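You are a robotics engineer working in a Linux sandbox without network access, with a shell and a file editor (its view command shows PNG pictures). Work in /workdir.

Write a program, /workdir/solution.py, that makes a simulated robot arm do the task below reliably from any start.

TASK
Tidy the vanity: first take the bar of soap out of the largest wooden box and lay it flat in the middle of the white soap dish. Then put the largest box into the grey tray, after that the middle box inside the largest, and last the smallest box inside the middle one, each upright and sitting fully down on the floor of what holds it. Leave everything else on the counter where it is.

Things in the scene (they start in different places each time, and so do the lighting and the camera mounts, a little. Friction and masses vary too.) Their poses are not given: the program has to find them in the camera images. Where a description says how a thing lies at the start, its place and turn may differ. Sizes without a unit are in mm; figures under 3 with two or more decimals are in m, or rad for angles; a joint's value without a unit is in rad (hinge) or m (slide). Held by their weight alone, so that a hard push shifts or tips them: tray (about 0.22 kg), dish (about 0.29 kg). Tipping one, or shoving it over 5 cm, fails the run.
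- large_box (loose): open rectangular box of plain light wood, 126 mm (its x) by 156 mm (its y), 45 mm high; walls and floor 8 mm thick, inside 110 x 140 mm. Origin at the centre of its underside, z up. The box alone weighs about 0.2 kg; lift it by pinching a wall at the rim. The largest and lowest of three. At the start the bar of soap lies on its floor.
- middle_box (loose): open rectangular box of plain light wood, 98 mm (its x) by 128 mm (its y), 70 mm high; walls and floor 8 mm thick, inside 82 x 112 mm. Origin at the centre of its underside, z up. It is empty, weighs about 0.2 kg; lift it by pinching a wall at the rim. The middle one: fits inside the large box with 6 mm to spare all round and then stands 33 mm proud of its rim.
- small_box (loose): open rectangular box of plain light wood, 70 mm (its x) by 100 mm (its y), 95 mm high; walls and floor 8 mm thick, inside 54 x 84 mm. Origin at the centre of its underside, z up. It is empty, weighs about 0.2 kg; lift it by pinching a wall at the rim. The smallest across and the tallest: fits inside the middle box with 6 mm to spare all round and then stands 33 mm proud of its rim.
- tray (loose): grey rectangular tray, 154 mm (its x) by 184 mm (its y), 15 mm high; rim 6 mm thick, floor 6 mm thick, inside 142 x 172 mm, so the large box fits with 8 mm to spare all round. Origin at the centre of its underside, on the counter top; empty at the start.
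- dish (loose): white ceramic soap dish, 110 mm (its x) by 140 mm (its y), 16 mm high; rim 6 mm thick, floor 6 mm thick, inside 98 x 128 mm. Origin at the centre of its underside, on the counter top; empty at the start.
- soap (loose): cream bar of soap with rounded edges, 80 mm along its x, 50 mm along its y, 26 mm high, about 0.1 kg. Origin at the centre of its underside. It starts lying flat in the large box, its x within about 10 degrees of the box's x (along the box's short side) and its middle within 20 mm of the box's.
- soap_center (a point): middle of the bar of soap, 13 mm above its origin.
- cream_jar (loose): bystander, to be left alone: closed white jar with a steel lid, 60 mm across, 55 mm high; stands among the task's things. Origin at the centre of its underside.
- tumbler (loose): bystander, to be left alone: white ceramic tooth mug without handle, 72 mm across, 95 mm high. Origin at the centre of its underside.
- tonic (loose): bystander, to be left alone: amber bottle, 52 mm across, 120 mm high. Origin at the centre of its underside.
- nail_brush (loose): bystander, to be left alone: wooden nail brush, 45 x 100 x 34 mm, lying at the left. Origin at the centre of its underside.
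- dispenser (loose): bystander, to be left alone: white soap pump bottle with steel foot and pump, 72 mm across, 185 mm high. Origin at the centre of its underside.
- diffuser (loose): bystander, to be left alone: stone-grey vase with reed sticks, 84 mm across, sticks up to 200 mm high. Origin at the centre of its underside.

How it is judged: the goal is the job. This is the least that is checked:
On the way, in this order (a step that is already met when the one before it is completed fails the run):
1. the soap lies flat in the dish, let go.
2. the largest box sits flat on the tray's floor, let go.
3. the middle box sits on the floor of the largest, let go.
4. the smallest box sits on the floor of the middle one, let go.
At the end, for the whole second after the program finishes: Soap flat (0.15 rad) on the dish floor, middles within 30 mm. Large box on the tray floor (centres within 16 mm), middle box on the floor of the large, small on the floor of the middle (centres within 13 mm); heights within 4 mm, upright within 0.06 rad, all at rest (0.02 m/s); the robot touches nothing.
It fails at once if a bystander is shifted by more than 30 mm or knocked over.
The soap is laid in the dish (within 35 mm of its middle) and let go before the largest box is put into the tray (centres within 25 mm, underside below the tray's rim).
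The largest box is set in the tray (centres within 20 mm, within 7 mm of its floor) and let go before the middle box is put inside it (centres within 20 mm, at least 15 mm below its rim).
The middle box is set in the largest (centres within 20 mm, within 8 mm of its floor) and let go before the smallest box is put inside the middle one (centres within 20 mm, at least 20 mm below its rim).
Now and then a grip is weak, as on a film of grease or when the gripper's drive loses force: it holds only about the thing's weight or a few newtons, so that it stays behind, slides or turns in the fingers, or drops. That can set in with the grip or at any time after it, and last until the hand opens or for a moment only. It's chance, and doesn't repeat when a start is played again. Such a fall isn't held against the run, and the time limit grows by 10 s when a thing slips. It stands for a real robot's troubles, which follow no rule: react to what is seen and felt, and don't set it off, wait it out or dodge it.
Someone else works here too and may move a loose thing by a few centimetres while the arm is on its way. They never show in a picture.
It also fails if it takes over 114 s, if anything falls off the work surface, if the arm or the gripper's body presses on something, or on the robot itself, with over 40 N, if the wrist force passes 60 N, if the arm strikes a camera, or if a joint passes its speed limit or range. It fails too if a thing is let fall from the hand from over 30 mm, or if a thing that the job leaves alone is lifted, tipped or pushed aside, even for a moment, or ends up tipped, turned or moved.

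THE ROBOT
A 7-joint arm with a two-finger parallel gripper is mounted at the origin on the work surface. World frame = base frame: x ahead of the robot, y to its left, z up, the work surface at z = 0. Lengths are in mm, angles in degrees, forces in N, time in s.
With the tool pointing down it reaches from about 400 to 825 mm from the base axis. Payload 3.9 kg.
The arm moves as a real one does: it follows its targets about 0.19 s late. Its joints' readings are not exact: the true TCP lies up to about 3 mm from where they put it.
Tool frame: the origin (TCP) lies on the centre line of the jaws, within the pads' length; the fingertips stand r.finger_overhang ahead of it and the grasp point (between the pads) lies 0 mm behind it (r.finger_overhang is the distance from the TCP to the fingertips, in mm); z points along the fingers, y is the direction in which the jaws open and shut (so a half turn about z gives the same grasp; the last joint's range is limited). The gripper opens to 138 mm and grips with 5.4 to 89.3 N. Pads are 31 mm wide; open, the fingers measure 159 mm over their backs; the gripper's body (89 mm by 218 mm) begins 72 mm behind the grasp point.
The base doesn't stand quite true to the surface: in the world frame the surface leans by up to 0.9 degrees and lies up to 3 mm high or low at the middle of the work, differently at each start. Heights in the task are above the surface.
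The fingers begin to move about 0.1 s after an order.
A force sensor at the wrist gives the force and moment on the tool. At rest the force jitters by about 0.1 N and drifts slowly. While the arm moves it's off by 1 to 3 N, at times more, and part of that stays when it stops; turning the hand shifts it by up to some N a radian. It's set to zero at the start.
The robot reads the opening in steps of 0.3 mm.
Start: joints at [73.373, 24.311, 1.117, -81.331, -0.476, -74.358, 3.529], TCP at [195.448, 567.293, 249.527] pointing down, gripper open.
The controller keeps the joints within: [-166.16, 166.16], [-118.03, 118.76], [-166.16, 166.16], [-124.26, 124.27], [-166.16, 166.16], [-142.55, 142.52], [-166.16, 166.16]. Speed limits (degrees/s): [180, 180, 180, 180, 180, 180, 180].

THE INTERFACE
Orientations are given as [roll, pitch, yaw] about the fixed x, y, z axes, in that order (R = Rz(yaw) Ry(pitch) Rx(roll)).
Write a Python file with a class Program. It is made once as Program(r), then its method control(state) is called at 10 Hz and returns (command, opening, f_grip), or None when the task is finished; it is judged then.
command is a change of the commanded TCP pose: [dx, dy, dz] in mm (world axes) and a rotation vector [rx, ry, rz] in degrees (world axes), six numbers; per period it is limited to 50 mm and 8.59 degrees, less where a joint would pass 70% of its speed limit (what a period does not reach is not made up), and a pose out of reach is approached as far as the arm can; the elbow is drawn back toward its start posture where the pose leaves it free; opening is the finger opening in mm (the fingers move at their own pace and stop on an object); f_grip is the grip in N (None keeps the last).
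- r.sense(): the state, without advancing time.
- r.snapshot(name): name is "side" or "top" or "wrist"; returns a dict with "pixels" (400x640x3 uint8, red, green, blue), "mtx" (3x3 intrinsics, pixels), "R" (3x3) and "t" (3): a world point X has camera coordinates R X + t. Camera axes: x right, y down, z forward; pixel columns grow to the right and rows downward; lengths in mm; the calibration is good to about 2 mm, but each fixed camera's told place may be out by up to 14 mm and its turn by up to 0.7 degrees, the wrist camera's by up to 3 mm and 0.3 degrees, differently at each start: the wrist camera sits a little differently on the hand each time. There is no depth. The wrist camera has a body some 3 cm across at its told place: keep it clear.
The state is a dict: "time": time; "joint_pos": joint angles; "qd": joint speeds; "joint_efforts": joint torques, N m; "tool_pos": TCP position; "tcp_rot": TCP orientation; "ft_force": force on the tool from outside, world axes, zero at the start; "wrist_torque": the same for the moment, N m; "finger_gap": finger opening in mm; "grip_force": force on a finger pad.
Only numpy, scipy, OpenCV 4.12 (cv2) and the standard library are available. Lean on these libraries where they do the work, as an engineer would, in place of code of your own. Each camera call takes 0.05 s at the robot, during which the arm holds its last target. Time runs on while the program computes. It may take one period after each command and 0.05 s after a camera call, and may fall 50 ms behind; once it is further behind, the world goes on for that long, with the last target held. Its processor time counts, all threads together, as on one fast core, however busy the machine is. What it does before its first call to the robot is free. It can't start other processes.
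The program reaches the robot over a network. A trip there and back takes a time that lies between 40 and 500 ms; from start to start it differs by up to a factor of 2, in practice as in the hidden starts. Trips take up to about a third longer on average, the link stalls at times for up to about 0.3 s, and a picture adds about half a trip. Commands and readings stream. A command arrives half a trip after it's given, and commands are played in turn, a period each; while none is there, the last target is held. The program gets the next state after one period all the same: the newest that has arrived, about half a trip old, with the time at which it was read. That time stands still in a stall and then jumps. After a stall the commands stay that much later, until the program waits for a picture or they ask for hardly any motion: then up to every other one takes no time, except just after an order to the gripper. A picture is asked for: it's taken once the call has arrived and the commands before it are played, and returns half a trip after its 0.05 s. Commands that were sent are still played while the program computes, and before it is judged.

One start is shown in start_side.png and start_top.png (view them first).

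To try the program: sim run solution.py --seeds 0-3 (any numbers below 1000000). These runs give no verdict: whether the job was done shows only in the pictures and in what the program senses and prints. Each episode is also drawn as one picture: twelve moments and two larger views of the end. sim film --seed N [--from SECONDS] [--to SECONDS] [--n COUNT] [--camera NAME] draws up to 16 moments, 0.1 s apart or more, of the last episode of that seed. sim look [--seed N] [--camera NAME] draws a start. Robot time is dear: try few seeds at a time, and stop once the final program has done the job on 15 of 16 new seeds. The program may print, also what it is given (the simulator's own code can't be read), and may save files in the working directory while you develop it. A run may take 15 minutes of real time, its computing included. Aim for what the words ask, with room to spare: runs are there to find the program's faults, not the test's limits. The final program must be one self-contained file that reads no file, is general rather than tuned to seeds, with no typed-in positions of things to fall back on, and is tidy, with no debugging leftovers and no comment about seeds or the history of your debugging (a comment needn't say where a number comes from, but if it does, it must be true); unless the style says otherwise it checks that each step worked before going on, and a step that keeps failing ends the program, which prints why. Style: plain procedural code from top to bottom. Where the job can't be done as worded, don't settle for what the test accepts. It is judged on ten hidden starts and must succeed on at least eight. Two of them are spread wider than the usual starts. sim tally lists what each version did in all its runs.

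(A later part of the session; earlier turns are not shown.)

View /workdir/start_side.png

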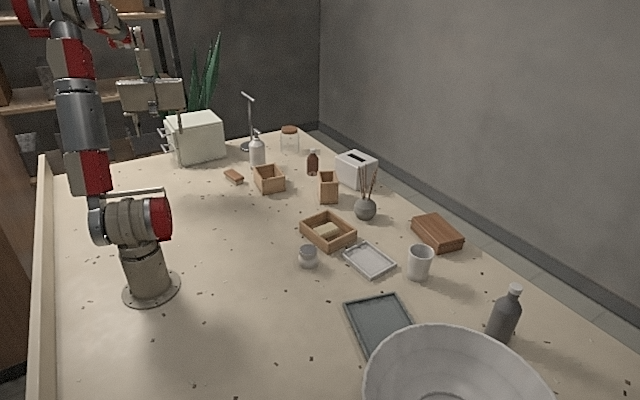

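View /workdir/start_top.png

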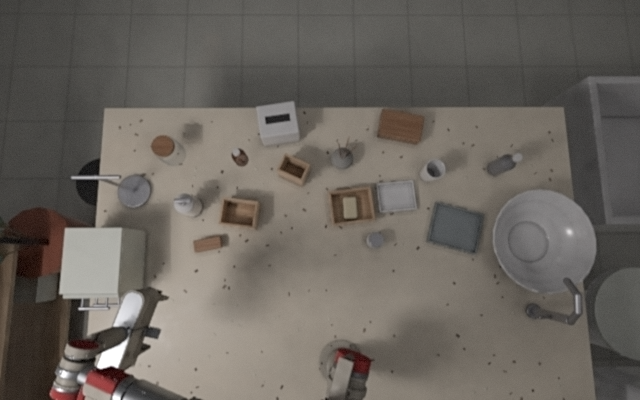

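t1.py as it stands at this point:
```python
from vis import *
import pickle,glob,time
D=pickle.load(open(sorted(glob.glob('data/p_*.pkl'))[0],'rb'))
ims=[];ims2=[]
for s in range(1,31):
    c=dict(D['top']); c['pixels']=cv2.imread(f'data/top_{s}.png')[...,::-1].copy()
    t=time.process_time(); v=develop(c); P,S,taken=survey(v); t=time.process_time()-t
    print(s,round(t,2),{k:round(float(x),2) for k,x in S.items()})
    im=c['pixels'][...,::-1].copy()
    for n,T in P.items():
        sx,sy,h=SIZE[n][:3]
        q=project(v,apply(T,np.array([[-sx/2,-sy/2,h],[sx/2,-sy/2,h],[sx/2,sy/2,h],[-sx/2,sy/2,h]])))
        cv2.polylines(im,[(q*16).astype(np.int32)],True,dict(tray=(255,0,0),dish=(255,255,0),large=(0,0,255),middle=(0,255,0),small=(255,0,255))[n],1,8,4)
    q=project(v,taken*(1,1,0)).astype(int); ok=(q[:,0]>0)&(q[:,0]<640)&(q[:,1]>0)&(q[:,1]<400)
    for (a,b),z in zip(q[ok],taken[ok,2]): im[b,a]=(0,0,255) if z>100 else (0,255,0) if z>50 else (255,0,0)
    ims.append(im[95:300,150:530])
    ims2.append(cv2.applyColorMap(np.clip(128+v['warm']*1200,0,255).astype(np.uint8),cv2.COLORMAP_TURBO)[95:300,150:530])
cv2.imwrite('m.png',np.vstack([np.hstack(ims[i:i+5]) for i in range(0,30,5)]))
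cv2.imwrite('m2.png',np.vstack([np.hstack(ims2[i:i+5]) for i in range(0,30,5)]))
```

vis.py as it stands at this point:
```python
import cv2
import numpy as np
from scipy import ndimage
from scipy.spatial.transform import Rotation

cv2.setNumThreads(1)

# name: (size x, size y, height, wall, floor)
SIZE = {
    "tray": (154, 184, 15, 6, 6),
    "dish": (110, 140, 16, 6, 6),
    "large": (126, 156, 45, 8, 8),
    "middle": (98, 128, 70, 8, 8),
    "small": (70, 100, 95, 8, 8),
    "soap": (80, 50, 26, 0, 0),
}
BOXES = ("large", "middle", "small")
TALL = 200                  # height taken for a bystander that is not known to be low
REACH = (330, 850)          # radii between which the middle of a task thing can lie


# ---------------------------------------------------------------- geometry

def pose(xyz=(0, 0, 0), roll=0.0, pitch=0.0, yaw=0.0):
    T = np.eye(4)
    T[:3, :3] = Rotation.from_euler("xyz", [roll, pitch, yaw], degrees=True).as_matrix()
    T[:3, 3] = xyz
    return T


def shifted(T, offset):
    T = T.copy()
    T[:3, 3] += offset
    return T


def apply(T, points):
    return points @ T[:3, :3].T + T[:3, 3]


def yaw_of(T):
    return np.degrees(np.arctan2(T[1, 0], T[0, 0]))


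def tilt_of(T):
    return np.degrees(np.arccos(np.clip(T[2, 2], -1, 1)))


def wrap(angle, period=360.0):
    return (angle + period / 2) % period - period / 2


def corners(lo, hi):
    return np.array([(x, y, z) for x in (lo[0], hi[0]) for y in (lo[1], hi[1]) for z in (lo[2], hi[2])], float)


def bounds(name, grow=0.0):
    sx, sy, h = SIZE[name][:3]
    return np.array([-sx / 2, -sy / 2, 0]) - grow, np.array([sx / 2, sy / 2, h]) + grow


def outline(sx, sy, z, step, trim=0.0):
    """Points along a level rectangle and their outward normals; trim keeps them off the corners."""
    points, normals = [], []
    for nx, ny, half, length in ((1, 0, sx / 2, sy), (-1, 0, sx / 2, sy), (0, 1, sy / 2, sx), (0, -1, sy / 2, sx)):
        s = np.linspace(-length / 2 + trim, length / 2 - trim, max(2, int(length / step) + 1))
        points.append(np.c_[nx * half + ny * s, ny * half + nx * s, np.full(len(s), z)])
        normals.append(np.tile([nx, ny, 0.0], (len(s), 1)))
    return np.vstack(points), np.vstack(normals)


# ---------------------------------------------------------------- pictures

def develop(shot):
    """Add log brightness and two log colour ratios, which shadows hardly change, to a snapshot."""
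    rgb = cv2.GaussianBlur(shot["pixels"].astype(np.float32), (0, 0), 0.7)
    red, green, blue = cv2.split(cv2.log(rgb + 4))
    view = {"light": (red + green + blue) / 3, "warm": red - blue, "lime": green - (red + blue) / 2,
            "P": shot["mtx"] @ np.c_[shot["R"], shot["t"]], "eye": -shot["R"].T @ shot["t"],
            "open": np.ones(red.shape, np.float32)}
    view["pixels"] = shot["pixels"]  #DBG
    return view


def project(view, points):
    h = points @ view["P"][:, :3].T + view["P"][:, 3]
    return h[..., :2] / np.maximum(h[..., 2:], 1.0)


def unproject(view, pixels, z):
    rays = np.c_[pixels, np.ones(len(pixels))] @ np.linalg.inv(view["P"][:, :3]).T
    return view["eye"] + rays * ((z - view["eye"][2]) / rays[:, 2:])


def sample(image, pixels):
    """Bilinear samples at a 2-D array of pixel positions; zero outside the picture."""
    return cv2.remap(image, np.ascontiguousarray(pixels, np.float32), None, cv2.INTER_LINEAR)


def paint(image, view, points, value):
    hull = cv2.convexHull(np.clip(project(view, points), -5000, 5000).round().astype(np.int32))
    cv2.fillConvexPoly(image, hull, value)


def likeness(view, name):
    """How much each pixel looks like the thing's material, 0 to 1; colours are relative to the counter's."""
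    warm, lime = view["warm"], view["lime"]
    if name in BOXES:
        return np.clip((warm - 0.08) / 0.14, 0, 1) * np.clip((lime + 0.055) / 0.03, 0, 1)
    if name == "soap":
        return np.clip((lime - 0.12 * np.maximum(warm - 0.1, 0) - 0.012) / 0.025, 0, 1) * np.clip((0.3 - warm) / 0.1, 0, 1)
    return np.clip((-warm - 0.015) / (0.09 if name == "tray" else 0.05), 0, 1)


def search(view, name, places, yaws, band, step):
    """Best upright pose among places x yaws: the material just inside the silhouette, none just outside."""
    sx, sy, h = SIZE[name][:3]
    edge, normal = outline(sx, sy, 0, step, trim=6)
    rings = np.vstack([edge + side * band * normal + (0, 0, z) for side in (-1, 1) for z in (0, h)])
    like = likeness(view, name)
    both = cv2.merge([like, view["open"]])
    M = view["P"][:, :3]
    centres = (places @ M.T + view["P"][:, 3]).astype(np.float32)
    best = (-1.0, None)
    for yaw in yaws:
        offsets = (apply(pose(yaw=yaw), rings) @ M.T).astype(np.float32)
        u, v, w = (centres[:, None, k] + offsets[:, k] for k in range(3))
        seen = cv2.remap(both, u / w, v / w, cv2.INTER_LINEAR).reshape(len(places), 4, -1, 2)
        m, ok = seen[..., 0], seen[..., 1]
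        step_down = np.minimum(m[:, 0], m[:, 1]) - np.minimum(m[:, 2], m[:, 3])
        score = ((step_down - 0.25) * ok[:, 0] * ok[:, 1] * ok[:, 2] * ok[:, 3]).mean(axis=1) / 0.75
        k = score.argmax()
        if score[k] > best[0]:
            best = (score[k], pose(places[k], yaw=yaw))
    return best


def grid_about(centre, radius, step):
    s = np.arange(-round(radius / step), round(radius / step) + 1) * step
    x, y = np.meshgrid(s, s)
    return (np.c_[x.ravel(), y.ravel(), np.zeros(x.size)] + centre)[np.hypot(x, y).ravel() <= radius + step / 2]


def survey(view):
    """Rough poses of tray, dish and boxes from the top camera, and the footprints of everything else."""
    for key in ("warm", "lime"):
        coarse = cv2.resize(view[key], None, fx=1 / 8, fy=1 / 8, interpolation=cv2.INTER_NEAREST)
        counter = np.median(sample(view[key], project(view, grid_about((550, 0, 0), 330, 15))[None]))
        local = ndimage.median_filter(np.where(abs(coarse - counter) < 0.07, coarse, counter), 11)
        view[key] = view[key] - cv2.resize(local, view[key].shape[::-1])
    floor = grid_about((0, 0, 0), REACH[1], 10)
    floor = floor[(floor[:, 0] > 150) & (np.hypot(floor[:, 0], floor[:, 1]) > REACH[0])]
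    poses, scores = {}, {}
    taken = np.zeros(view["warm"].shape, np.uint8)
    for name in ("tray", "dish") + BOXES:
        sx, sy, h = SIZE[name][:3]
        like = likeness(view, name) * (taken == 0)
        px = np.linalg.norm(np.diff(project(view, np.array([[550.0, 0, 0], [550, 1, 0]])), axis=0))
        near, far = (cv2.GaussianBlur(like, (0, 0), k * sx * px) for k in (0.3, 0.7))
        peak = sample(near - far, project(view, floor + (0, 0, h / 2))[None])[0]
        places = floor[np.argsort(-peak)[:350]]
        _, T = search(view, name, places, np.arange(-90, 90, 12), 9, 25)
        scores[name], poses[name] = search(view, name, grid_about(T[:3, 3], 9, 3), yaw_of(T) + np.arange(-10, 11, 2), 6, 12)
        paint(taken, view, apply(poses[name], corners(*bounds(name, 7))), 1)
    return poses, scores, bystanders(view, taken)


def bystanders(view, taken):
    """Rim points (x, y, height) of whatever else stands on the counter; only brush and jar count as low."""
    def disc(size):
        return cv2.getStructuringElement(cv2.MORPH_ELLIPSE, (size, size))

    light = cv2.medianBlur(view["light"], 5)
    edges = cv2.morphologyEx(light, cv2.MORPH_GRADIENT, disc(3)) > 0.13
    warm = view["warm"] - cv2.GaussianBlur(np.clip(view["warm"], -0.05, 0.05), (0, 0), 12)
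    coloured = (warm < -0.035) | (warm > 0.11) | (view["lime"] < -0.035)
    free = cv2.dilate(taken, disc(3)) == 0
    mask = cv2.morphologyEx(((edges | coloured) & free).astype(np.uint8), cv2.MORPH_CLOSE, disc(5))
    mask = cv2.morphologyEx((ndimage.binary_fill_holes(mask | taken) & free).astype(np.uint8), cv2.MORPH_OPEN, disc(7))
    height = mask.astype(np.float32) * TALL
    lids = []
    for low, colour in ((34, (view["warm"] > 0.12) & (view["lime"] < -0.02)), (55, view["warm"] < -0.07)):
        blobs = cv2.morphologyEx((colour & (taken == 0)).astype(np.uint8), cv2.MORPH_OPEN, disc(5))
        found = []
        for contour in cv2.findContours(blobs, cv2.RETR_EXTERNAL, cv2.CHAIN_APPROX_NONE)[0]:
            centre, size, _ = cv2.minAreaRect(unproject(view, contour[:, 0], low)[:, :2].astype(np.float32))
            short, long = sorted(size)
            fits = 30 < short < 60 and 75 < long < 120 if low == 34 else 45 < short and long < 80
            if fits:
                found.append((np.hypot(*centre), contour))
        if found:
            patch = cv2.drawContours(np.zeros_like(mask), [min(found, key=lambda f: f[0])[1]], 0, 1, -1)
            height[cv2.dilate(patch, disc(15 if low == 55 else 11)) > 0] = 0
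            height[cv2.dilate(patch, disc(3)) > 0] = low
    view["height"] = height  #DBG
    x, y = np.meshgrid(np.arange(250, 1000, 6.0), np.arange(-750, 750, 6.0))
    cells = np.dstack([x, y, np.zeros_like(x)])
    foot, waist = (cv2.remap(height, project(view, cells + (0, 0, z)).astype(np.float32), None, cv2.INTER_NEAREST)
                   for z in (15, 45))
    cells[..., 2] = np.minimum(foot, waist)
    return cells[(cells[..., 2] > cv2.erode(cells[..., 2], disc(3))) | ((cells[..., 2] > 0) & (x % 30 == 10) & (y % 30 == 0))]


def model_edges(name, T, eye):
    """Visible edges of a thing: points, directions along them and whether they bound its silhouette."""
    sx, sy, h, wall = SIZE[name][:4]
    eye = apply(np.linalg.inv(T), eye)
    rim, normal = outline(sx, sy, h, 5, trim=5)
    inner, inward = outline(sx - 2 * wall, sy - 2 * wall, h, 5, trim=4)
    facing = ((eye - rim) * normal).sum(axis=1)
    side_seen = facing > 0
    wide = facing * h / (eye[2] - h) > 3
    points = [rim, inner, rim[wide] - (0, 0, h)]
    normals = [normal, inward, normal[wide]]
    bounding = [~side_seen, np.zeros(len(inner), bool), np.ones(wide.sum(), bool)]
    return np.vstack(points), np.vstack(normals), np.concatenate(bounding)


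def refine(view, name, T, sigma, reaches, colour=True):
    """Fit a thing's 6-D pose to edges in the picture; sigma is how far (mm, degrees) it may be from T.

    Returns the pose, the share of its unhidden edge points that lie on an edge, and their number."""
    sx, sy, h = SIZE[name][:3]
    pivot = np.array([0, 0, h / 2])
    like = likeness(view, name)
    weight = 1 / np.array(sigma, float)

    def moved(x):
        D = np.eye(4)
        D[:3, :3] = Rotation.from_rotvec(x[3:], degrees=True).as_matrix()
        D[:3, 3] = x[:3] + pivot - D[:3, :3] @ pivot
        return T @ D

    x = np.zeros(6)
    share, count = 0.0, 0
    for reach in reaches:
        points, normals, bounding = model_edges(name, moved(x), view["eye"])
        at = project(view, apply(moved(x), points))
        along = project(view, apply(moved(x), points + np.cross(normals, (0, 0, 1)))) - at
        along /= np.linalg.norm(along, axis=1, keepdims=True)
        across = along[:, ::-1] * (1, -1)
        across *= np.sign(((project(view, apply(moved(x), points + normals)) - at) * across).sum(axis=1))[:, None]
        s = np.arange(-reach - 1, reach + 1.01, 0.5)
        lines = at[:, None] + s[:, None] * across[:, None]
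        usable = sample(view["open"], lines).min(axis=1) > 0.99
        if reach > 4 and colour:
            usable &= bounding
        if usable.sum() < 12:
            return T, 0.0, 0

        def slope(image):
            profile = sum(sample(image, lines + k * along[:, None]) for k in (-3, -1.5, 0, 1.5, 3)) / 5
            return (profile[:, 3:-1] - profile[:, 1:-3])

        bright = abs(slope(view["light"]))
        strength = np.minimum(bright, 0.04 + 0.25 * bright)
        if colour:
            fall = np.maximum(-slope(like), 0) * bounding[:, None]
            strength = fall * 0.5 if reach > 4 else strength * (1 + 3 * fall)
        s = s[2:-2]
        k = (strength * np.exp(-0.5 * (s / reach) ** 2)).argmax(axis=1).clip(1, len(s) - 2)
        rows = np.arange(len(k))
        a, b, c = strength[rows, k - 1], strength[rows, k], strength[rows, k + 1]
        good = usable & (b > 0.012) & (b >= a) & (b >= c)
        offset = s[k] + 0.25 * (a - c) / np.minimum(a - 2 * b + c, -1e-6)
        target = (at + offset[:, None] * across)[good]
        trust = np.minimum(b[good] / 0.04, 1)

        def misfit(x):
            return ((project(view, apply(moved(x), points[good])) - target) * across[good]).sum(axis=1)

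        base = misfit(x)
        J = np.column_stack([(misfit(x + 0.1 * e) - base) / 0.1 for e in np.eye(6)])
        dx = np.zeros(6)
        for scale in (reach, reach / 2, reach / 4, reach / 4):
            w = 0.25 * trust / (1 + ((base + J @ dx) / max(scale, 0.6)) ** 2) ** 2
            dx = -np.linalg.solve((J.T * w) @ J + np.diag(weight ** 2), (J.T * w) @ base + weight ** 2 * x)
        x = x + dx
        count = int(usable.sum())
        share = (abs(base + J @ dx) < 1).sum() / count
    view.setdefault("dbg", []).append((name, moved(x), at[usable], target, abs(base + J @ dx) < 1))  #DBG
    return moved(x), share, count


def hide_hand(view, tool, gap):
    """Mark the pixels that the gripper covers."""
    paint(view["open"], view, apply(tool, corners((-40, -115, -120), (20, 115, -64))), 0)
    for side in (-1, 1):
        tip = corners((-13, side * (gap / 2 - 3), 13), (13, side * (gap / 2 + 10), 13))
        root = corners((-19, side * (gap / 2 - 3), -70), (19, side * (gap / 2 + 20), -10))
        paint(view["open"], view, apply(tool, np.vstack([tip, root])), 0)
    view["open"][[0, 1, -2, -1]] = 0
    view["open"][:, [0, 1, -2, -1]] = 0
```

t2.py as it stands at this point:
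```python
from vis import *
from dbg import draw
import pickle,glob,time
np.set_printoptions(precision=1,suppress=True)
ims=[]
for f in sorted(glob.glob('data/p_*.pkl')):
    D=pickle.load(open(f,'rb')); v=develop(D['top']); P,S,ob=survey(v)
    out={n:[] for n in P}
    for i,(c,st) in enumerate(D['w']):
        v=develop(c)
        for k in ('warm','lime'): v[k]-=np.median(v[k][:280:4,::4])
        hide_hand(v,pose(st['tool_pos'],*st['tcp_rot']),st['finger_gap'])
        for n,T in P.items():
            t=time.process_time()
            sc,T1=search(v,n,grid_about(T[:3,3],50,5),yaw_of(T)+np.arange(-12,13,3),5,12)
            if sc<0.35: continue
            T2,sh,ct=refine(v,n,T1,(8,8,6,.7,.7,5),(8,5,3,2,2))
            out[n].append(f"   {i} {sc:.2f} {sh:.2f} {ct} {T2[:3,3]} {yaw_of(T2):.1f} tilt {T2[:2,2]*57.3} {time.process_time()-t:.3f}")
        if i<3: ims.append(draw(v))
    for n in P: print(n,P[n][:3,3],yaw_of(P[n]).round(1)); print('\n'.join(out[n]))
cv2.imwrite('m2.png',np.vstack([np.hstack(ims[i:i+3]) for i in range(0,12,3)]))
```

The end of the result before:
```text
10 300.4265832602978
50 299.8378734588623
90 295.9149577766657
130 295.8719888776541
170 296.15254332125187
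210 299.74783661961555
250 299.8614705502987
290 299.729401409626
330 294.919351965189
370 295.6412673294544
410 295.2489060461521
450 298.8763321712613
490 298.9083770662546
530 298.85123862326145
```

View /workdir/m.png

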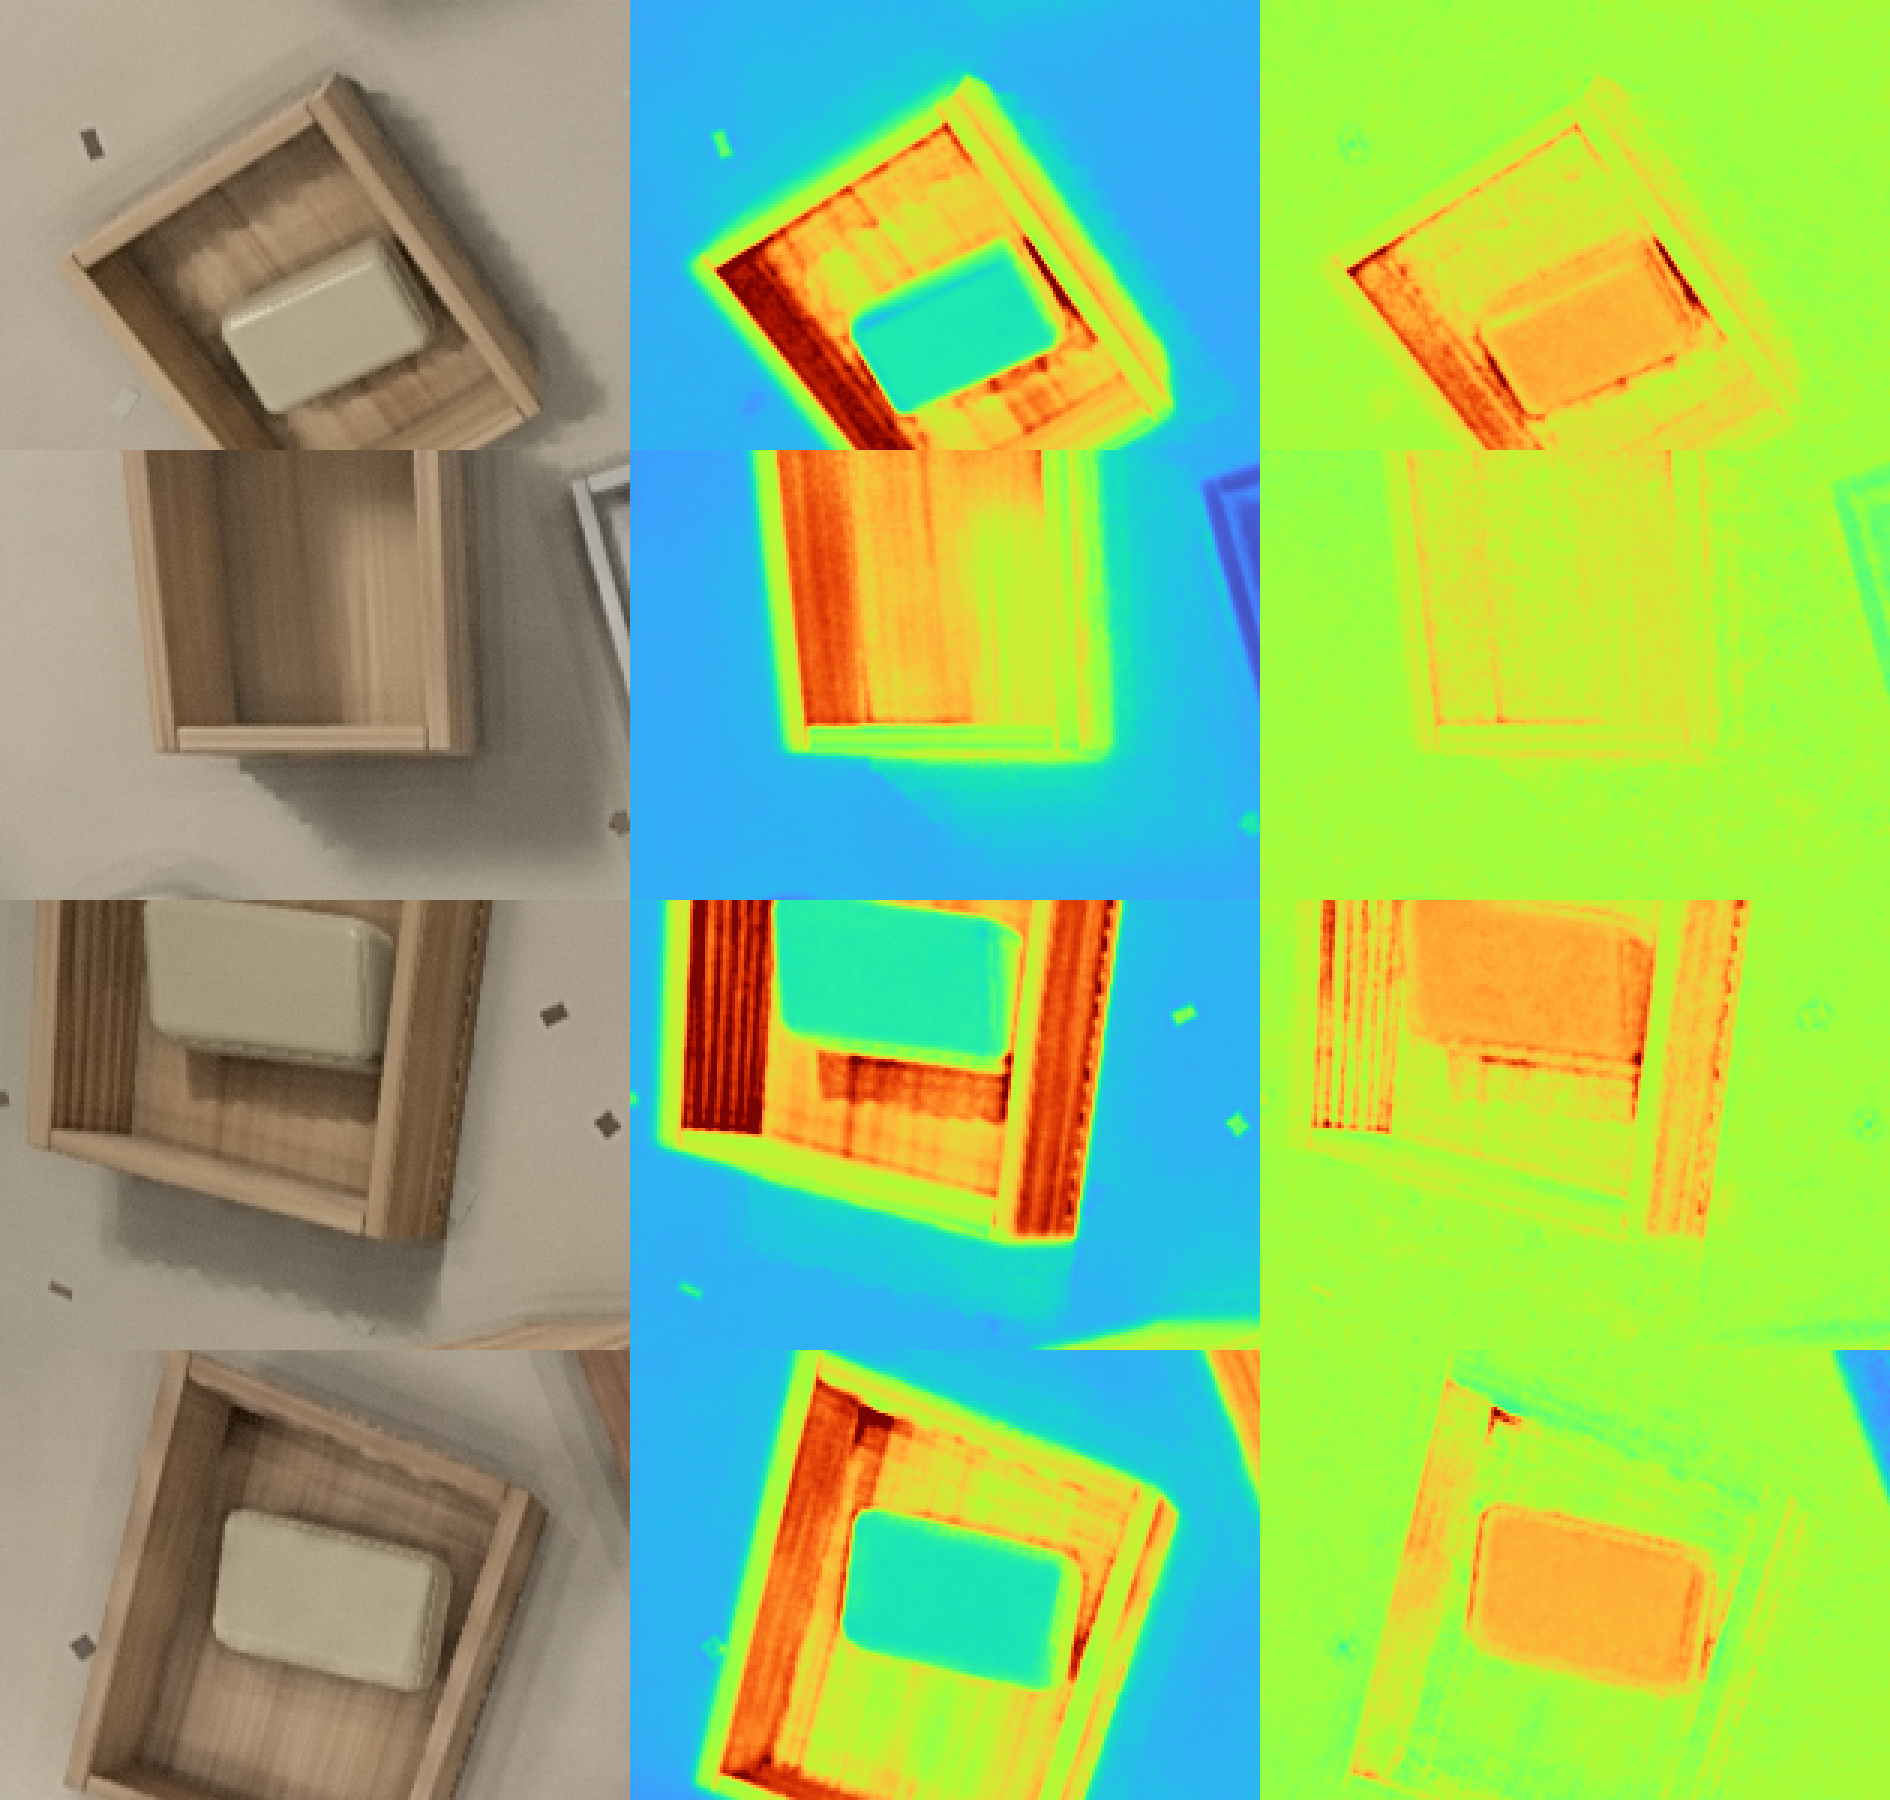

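```bash
cd /workdir; python3 - <<'E'
s=open('vis.py').read()
s=s.replace('''    view = {"light": (red + green + blue) / 3, "warm"''','''    grey = cv2.transform(rgb, np.ones((1, 3)))
    view = {"light": 2 * np.sqrt(grey / np.median(grey[:280:8, ::8])), "warm"''')
s=s.replace("Add log brightness","Add brightness")
s=s.replace("np.clip((warm - 0.08) / 0.14, 0, 1) * np.clip((lime + 0.055) / 0.03, 0, 1)","np.clip((warm - 0.06) / 0.12, 0, 1) * np.clip((lime + 0.04) / 0.02, 0, 1)")
a=s.index("def model_edges"); b=s.index("def hide_hand")
s=s[:a]+'''def edge_profiles(view, name, T, reach):
    """Project a thing's visible edges and measure edge strength along the normal of each point."""
    sx, sy, h, wall = SIZE[name][:4]
    eye = apply(np.linalg.inv(T), view["eye"])
    rim, out = outline(sx, sy, h, 4, trim=5)
    inner, inner_out = outline(sx - 2 * wall, sy - 2 * wall, h, 4, trim=4)
    side_width = ((eye - rim) * out).sum(axis=1) * h / (eye[2] - h)
    foot = side_width > 3
    points = np.vstack([rim, inner, rim[foot] - (0, 0, h)])
    normals = np.vstack([out, -inner_out, out[foot]])
    silhouette = np.r_[side_width < 1, np.zeros(len(inner), bool), np.ones(foot.sum(), bool)]

    at = project(view, apply(T, points))
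    along = project(view, apply(T, points + np.cross(normals, (0, 0, 1)))) - at
    along /= np.linalg.norm(along, axis=1, keepdims=True)
    across = along[:, ::-1] * (1, -1)
    across *= np.sign(((project(view, apply(T, points + normals)) - at) * across).sum(axis=1))[:, None]
    lines = at[:, None] + np.arange(-reach - 1.5, reach + 1.6, 0.5)[:, None] * across[:, None]
    keep = sample(view["open"], at[:, None] + np.array([-2, 2])[:, None] * across[:, None]).min(axis=1) > 0.99
    unhidden = sample(view["open"], lines)[:, 3:-3] > 0.99
    light, warm = (sum(sample(view[key], lines + k * along[:, None]) for k in (-3, -1.5, 0, 1.5, 3)) / 5
                   for key in ("light", "warm"))
    fall = light[:, 2:-4] - light[:, 4:-2]
    fall = np.where((fall > 0) | silhouette[:, None], abs(fall), -0.5 * fall)
    tint = (warm[:, :-6] - warm[:, 6:]) * (1 if name in BOXES else -2)
    tint = np.maximum(tint, 0) * silhouette[:, None] * unhidden
    edge = np.sqrt(fall / 0.1 + 0.04) * unhidden - 0.2
    edge = np.where(silhouette[:, None], edge * (0.5 + 4 * tint) + 4 * tint, edge)
    return points[keep], at[keep], across[keep], edge[keep], 8 * tint[keep]


def nudged(T, x, height):
    """T moved by x[:3] mm and turned by x[3:] degrees about the middle of its rim, in its own axes."""
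    D = np.eye(4)
    D[:3, :3] = Rotation.from_rotvec(x[3:], degrees=True).as_matrix()
    D[:3, 3] = x[:3] + (0, 0, height) - D[:3, 2] * height
    return T @ D


def refine(view, name, T, sigma, coloured=True):
    """Fit a thing's pose to the edges in a picture; sigma is how far it may be from T (mm, degrees).

    Colour edges draw it near, a vote of all edges picks among parallel lines, and least squares finish.
    Returns the pose, the share of its unhidden edge points that lie on an edge, and their number."""
    h = SIZE[name][2]
    prior = 1 / np.array(sigma, float) ** 2
    x = np.zeros(6)
    for stage, reach in [("tint", 10), ("tint", 5)] * coloured + [("vote", 12), ("edge", 2), ("edge", 2)]:
        points, at, across, edge, tint = edge_profiles(view, name, nudged(T, x, h), reach)
        if len(points) < 20:
            return T, 0.0, 0
        J = np.column_stack([((project(view, apply(nudged(T, x + 0.1 * e, h), points)) - at) * across).sum(axis=1) / 0.1
                             for e in np.eye(6)])
        rows = np.arange(len(points))
        if stage == "vote":
            edge = ndimage.gaussian_filter1d(edge, 1.0, axis=1)
            for axes, spans in (((0, 5), (3.5, 2)), ((1, 5), (3.5, 1)), ((0, 1, 2), (3.5, 3.5, 4))):
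                tries = np.zeros((11 ** len(axes), 6))
                tries[:, axes] = np.stack(np.meshgrid(*[np.linspace(-s, s, 11) for s in spans]), -1).reshape(-1, len(axes))
                if axes == (0, 5):
                    best = np.zeros(6)
                tries = tries + best * [k not in axes or k == 5 for k in range(6)]
                k = (2 * (tries @ J.T + reach)).round().astype(int).clip(0, edge.shape[1] - 1)
                best = tries[(edge[rows, k].sum(axis=1) - 2 * (x + tries) ** 2 @ prior).argmax()]
            x = x + best
            continue
        strength = tint if stage == "tint" else edge
        s = np.arange(-reach, reach + 0.1, 0.5)
        k = (strength * np.exp(-0.5 * (s / reach) ** 2)).argmax(axis=1).clip(1, len(s) - 2)
        a, b, c = strength[rows, k - 1], strength[rows, k], strength[rows, k + 1]
        found = (b > 0.2) & (b >= 0.95 * np.maximum(a, c))
        offset = s[k] + np.clip(0.25 * (a - c) / np.minimum(a - 2 * b + c, -1e-6), -0.5, 0.5)
        dx = np.zeros(6)
        for scale in (reach, reach / 2, reach / 2):
            w = 0.3 * found * np.minimum(b, 1) / (1 + ((J @ dx - offset) / scale) ** 2) ** 2
            dx = np.linalg.solve((J.T * w) @ J + np.diag(prior), (J.T * w) @ offset - prior * x)
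        x = x + dx
    on_edge = found & (abs(J @ dx - offset) < 1)
    view.setdefault("dbg", []).append((name, nudged(T, x, h), at, (at + offset[:, None] * across)[found], on_edge[found]))  #DBG
    return nudged(T, x, h), on_edge.mean(), len(points)


'''+s[b:]
s=s.replace("corners((-40, -115, -120), (20, 115, -64))","corners((-40, -115, -120), (15, 115, -65))")
open('vis.py','w').write(s)
E
sed -i 's/(8,8,6,.7,.7,5),(8,5,3,2,2)/(8,8,6,.7,.7,5)/' t2.py
OMP_NUM_THREADS=1 python3 t1.py ; OMP_NUM_THREADS=1 python3 t2.py
```

View /workdir/m2.png

```text
1 0.22 {'tray': 0.68, 'dish': 0.88, 'large': 0.64, 'middle': 0.63, 'small': 0.74}
2 0.21 {'tray': 0.74, 'dish': 0.76, 'large': 0.75, 'middle': 0.84, 'small': 0.72}
3 0.21 {'tray': 0.68, 'dish': 0.77, 'large': 0.58, 'middle': 0.68, 'small': 0.62}
4 0.21 {'tray': 0.68, 'dish': 0.85, 'large': 0.79, 'middle': 0.82, 'small': 0.78}
5 0.21 {'tray': 0.7, 'dish': 0.8, 'large': 0.55, 'middle': 0.67, 'small': 0.53}
6 0.17 {'tray': 0.6, 'dish': 0.8, 'large': 0.55, 'middle': 0.54, 'small': 0.5}
7 0.14 {'tray': 0.7, 'dish': 0.85, 'large': 0.71, 'middle': 0.63, 'small': 0.79}
8 0.15 {'tray': 0.65, 'dish': 0.81, 'large': 0.52, 'middle': 0.41, 'small': 0.45}
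9 0.14 {'tray': 0.67, 'dish': 0.82, 'large': 0.64, 'middle': 0.69, 'small': 0.7}
10 0.15 {'tray': 0.61, 'dish': 0.82, 'large': 0.52, 'middle': 0.55, 'small': 0.61}
11 0.15 {'tray': 0.7, 'dish': 0.77, 'large': 0.67, 'middle': 0.54, 'small': 0.69}
12 0.15 {'tray': 0.65, 'dish': 0.6, 'large': 0.58, 'middle': 0.79, 'small': 0.61}
13 0.15 {'tray': 0.69, 'dish': 0.8, 'large': 0.6, 'middle': 0.57, 'small': 0.59}
14 0.15 {'tray': 0.71, 'dish': 0.66, 'large': 0.66, 'middle': 0.68, 'small': 0.4}
15 0.15 {'tray': 0.56, 'dish': 0.73, 'large': 0.53, 'middle': 0.41, 'small': 0.62}
16 0.15 {'tray': 0.51, 'dish': 0.81, 'large': 0.67, 'middle': 0.64, 'small': 0.75}
17 0.15 {'tray': 0.71, 'dish': 0.7, 'large': 0.55, 'middle': 0.48, 'small': 0.37}
18 0.15 {'tray': 0.71, 'dish': 0.7, 'large': 0.78, 'middle': 0.65, 'small': 0.83}
19 0.15 {'tray': 0.64, 'dish': 0.67, 'large': 0.53, 'middle': 0.68, 'small': 0.74}
20 0.15 {'tray': 0.45, 'dish': 0.75, 'large': 0.65, 'middle': 0.63, 'small': 0.64}
21 0.22 {'tray': 0.68, 'dish': 0.79, 'large': 0.49, 'middle': 0.6, 'small': 0.43}
22 0.16 {'tray': 0.53, 'dish': 0.8, 'large': 0.48, 'middle': 0.68, 'small': 0.6}
23 0.15 {'tray': 0.63, 'dish': 0.82, 'large': 0.57, 'middle': 0.65, 'small': 0.78}
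24 0.16 {'tray': 0.6, 'dish': 0.75, 'large': 0.66, 'middle': 0.65, 'small': 0.57}
25 0.14 {'tray': 0.68, 'dish': 0.57, 'large': 0.46, 'middle': 0.55, 'small': 0.52}
26 0.15 {'tray': 0.56, 'dish': 0.79, 'large': 0.56, 'middle': 0.47, 'small': 0.64}
27 0.14 {'tray': 0.65, 'dish': 0.72, 'large': 0.8, 'middle': 0.82, 'small': 0.73}
28 0.15 {'tray': 0.71, 'dish': 0.8, 'large': 0.63, 'middle': 0.58, 'small': 0.55}
29 0.14 {'tray': 0.7, 'dish': 0.84, 'large': 0.59, 'middle': 0.68, 'small': 0.49}
30 0.15 {'tray': 0.67, 'dish': 0.59, 'large': 0.65, 'middle': 0.6, 'small': 0.65}
tray [ 520. -356.    0.] 8.0
   3 1.00 0.89 332 [ 530.2 -375.6   -0.2] 8.9 tilt [0.1 0.2] 0.044
dish [670. -53.   0.] 16.0
   1 0.36 0.96 90 [683.4 -81.9  -1.2] 16.5 tilt [ 0. -0.] 0.028
   2 0.75 1.00 195 [681.2 -78.6  -3.5] 16.0 tilt [ 0.1 -0. ] 0.034
   3 0.84 1.00 223 [681.6 -72.8  -2.8] 16.0 tilt [ 0.3 -0. ] 0.032
   4 0.83 0.89 241 [682.2 -70.6  -3.2] 16.1 tilt [ 0.2 -0.2] 0.035
large [500. 214.   0.] 32.0
   0 0.64 0.68 250 [511.4 181.1 -17.1] 32.3 tilt [-0.5  0.1] 0.037
   1 0.60 0.77 218 [506.9 197.3 -21.3] 32.1 tilt [-0.2 -0.3] 0.039
   4 0.88 0.76 304 [506.6 204.2 -22.1] 32.2 tilt [-0.1 -0.4] 0.037
middle [513. -33.   0.] -0.0
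   2 0.55 0.69 167 [523.6 -55.  -15. ] -0.3 tilt [ 0.4 -0.1] 0.034
   3 0.80 0.67 258 [522.7 -47.  -18.3] 0.2 tilt [0.3 1.3] 0.033
   4 0.66 0.95 213 [523.2 -48.2  -0.8] -0.0 tilt [-0.1 -0.1] 0.031
small [484. 423.   0.] 22.0
   0 0.78 0.54 186 [501.9 400.9  -4.5] 21.1 tilt [0.5 0.1] 0.027
tray [634. -77.   0.] -18.0
   1 0.47 1.00 199 [635.6 -65.3  -1.7] -17.2 tilt [0.  0.2] 0.038
   2 0.67 1.00 224 [635.8 -66.1  -1.4] -17.1 tilt [-0. -0.] 0.043
   3 0.92 0.98 332 [635.9 -64.2  -1.2] -17.1 tilt [-0.5  0.2] 0.043
   4 0.98 1.00 371 [635.7 -62.   -4.5] -17.2 tilt [-0.6 -0.5] 0.045
dish [ 413. -263.    0.] 14.0
   2 0.50 0.94 217 [ 415.  -252.8   -6.8] 13.5 tilt [-0.5 -0. ] 0.032
large [674. 163.   0.] 18.0
   0 0.40 0.88 140 [668.2 175.8  -0.4] 17.4 tilt [-0.1  0.3] 0.033
   1 0.59 0.57 203 [673.7 174.4 -13.6] 17.9 tilt [0.2 0.1] 0.036
   4 0.75 0.54 232 [674.4 175.  -13.8] 18.0 tilt [0.  0.1] 0.038
middle [473.  73.   0.] -10.0
   1 0.90 0.95 240 [477.1  85.5  -4.5] -9.4 tilt [-0.6  0.1] 0.032
   3 0.39 0.98 174 [476.6  86.4  -3.7] -9.3 tilt [-0.5  0. ] 0.032
   4 0.52 0.98 172 [476.8  88.6  -4.7] -9.3 tilt [-0.6  0.1] 0.030
small [443. 297.   0.] -8.0
   0 0.90 0.68 203 [453.3 309.6  -2.9] -8.9 tilt [-0.1 -0.4] 0.027
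tray [ 660. -227.    0.] 6.0
   2 0.79 0.89 273 [ 677.6 -231.    -0.3] 7.3 tilt [0.  0.1] 0.038
   3 0.66 0.95 235 [ 677.6 -229.3   -0.3] 7.3 tilt [ 0. -0.] 0.041
dish [ 404. -413.    0.] -0.0
   3 0.57 0.78 199 [ 411.  -425.5   -9.5] 0.3 tilt [ 0.1 -0.4] 0.033
large [430. 384.   0.] -22.0
   0 0.94 0.86 310 [434.4 387.4 -22.7] -21.6 tilt [-0.6  0.4] 0.039
middle [606. 250.   0.] 8.0
   0 0.86 0.92 218 [616.6 250.8  -1.4] 9.6 tilt [ 0.1 -0.2] 0.031
   1 0.40 0.94 104 [616.5 248.4   0.1] 9.5 tilt [-0.   0.2] 0.035
   4 0.98 0.93 241 [616.9 251.5  -1.3] 9.5 tilt [-0. -0.] 0.031
small [493. -17.   0.] -10.0
   1 0.40 0.89 100 [505.1 -21.4  -0.6] -7.7 tilt [0.2 0.2] 0.024
   2 0.41 0.93 96 [504.2 -22.2  -2.3] -8.1 tilt [0.2 0.3] 0.030
   3 0.99 0.64 204 [512.3 -20.9  -1.5] -8.2 tilt [-0.1  0.1] 0.028
   4 0.51 0.60 128 [506.1 -12.   -2.7] -7.6 tilt [ 0. -0.] 0.025
tray [ 517. -290.    0.] -6.0
   2 0.44 0.95 197 [ 510.  -295.7   -4.7] -5.3 tilt [-0.1  0.2] 0.035
   3 0.88 0.89 298 [ 505.7 -292.7   -6.5] -5.4 tilt [ 0.  -0.3] 0.039
   4 0.39 0.91 173 [ 505.6 -290.6   -4.6] -4.9 tilt [-0.2  0.3] 0.048
dish [643. -56.   0.] -6.0
   1 0.50 0.94 147 [632.3 -58.2  -2.7] -6.2 tilt [0.1 0.2] 0.030
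   2 0.66 1.00 167 [632.8 -59.5  -4.4] -6.3 tilt [-0. -0.] 0.034
   3 0.99 0.81 272 [629.4 -56.4  -4.7] -6.3 tilt [-0.1 -0.1] 0.033
   4 0.99 0.96 272 [628.5 -54.7  -4.7] -6.3 tilt [-0.1 -0.3] 0.035
large [380. 220.   0.] -16.0
   0 0.60 0.80 240 [366.3 216.9 -19.4] -15.4 tilt [-0.4  0.3] 0.037
   1 0.53 0.74 195 [363.1 220.1 -23.3] -15.4 tilt [-1.3  0. ] 0.041
middle [654. 290.   0.] -18.0
   0 0.90 0.77 233 [643.4 276.8 -24.3] -18.7 tilt [ 0.  -0.1] 0.031
   4 0.99 0.61 241 [645.7 291.1 -20.5] -18.6 tilt [0.1 0.7] 0.033
small [483.  50.   0.] -0.0
   1 0.65 0.92 153 [475.6  45.2  -4.9] 0.9 tilt [-0.4  0.2] 0.025
   3 0.53 0.60 163 [472.5  40.5  -5. ] 0.7 tilt [-0.1 -0. ] 0.027
```

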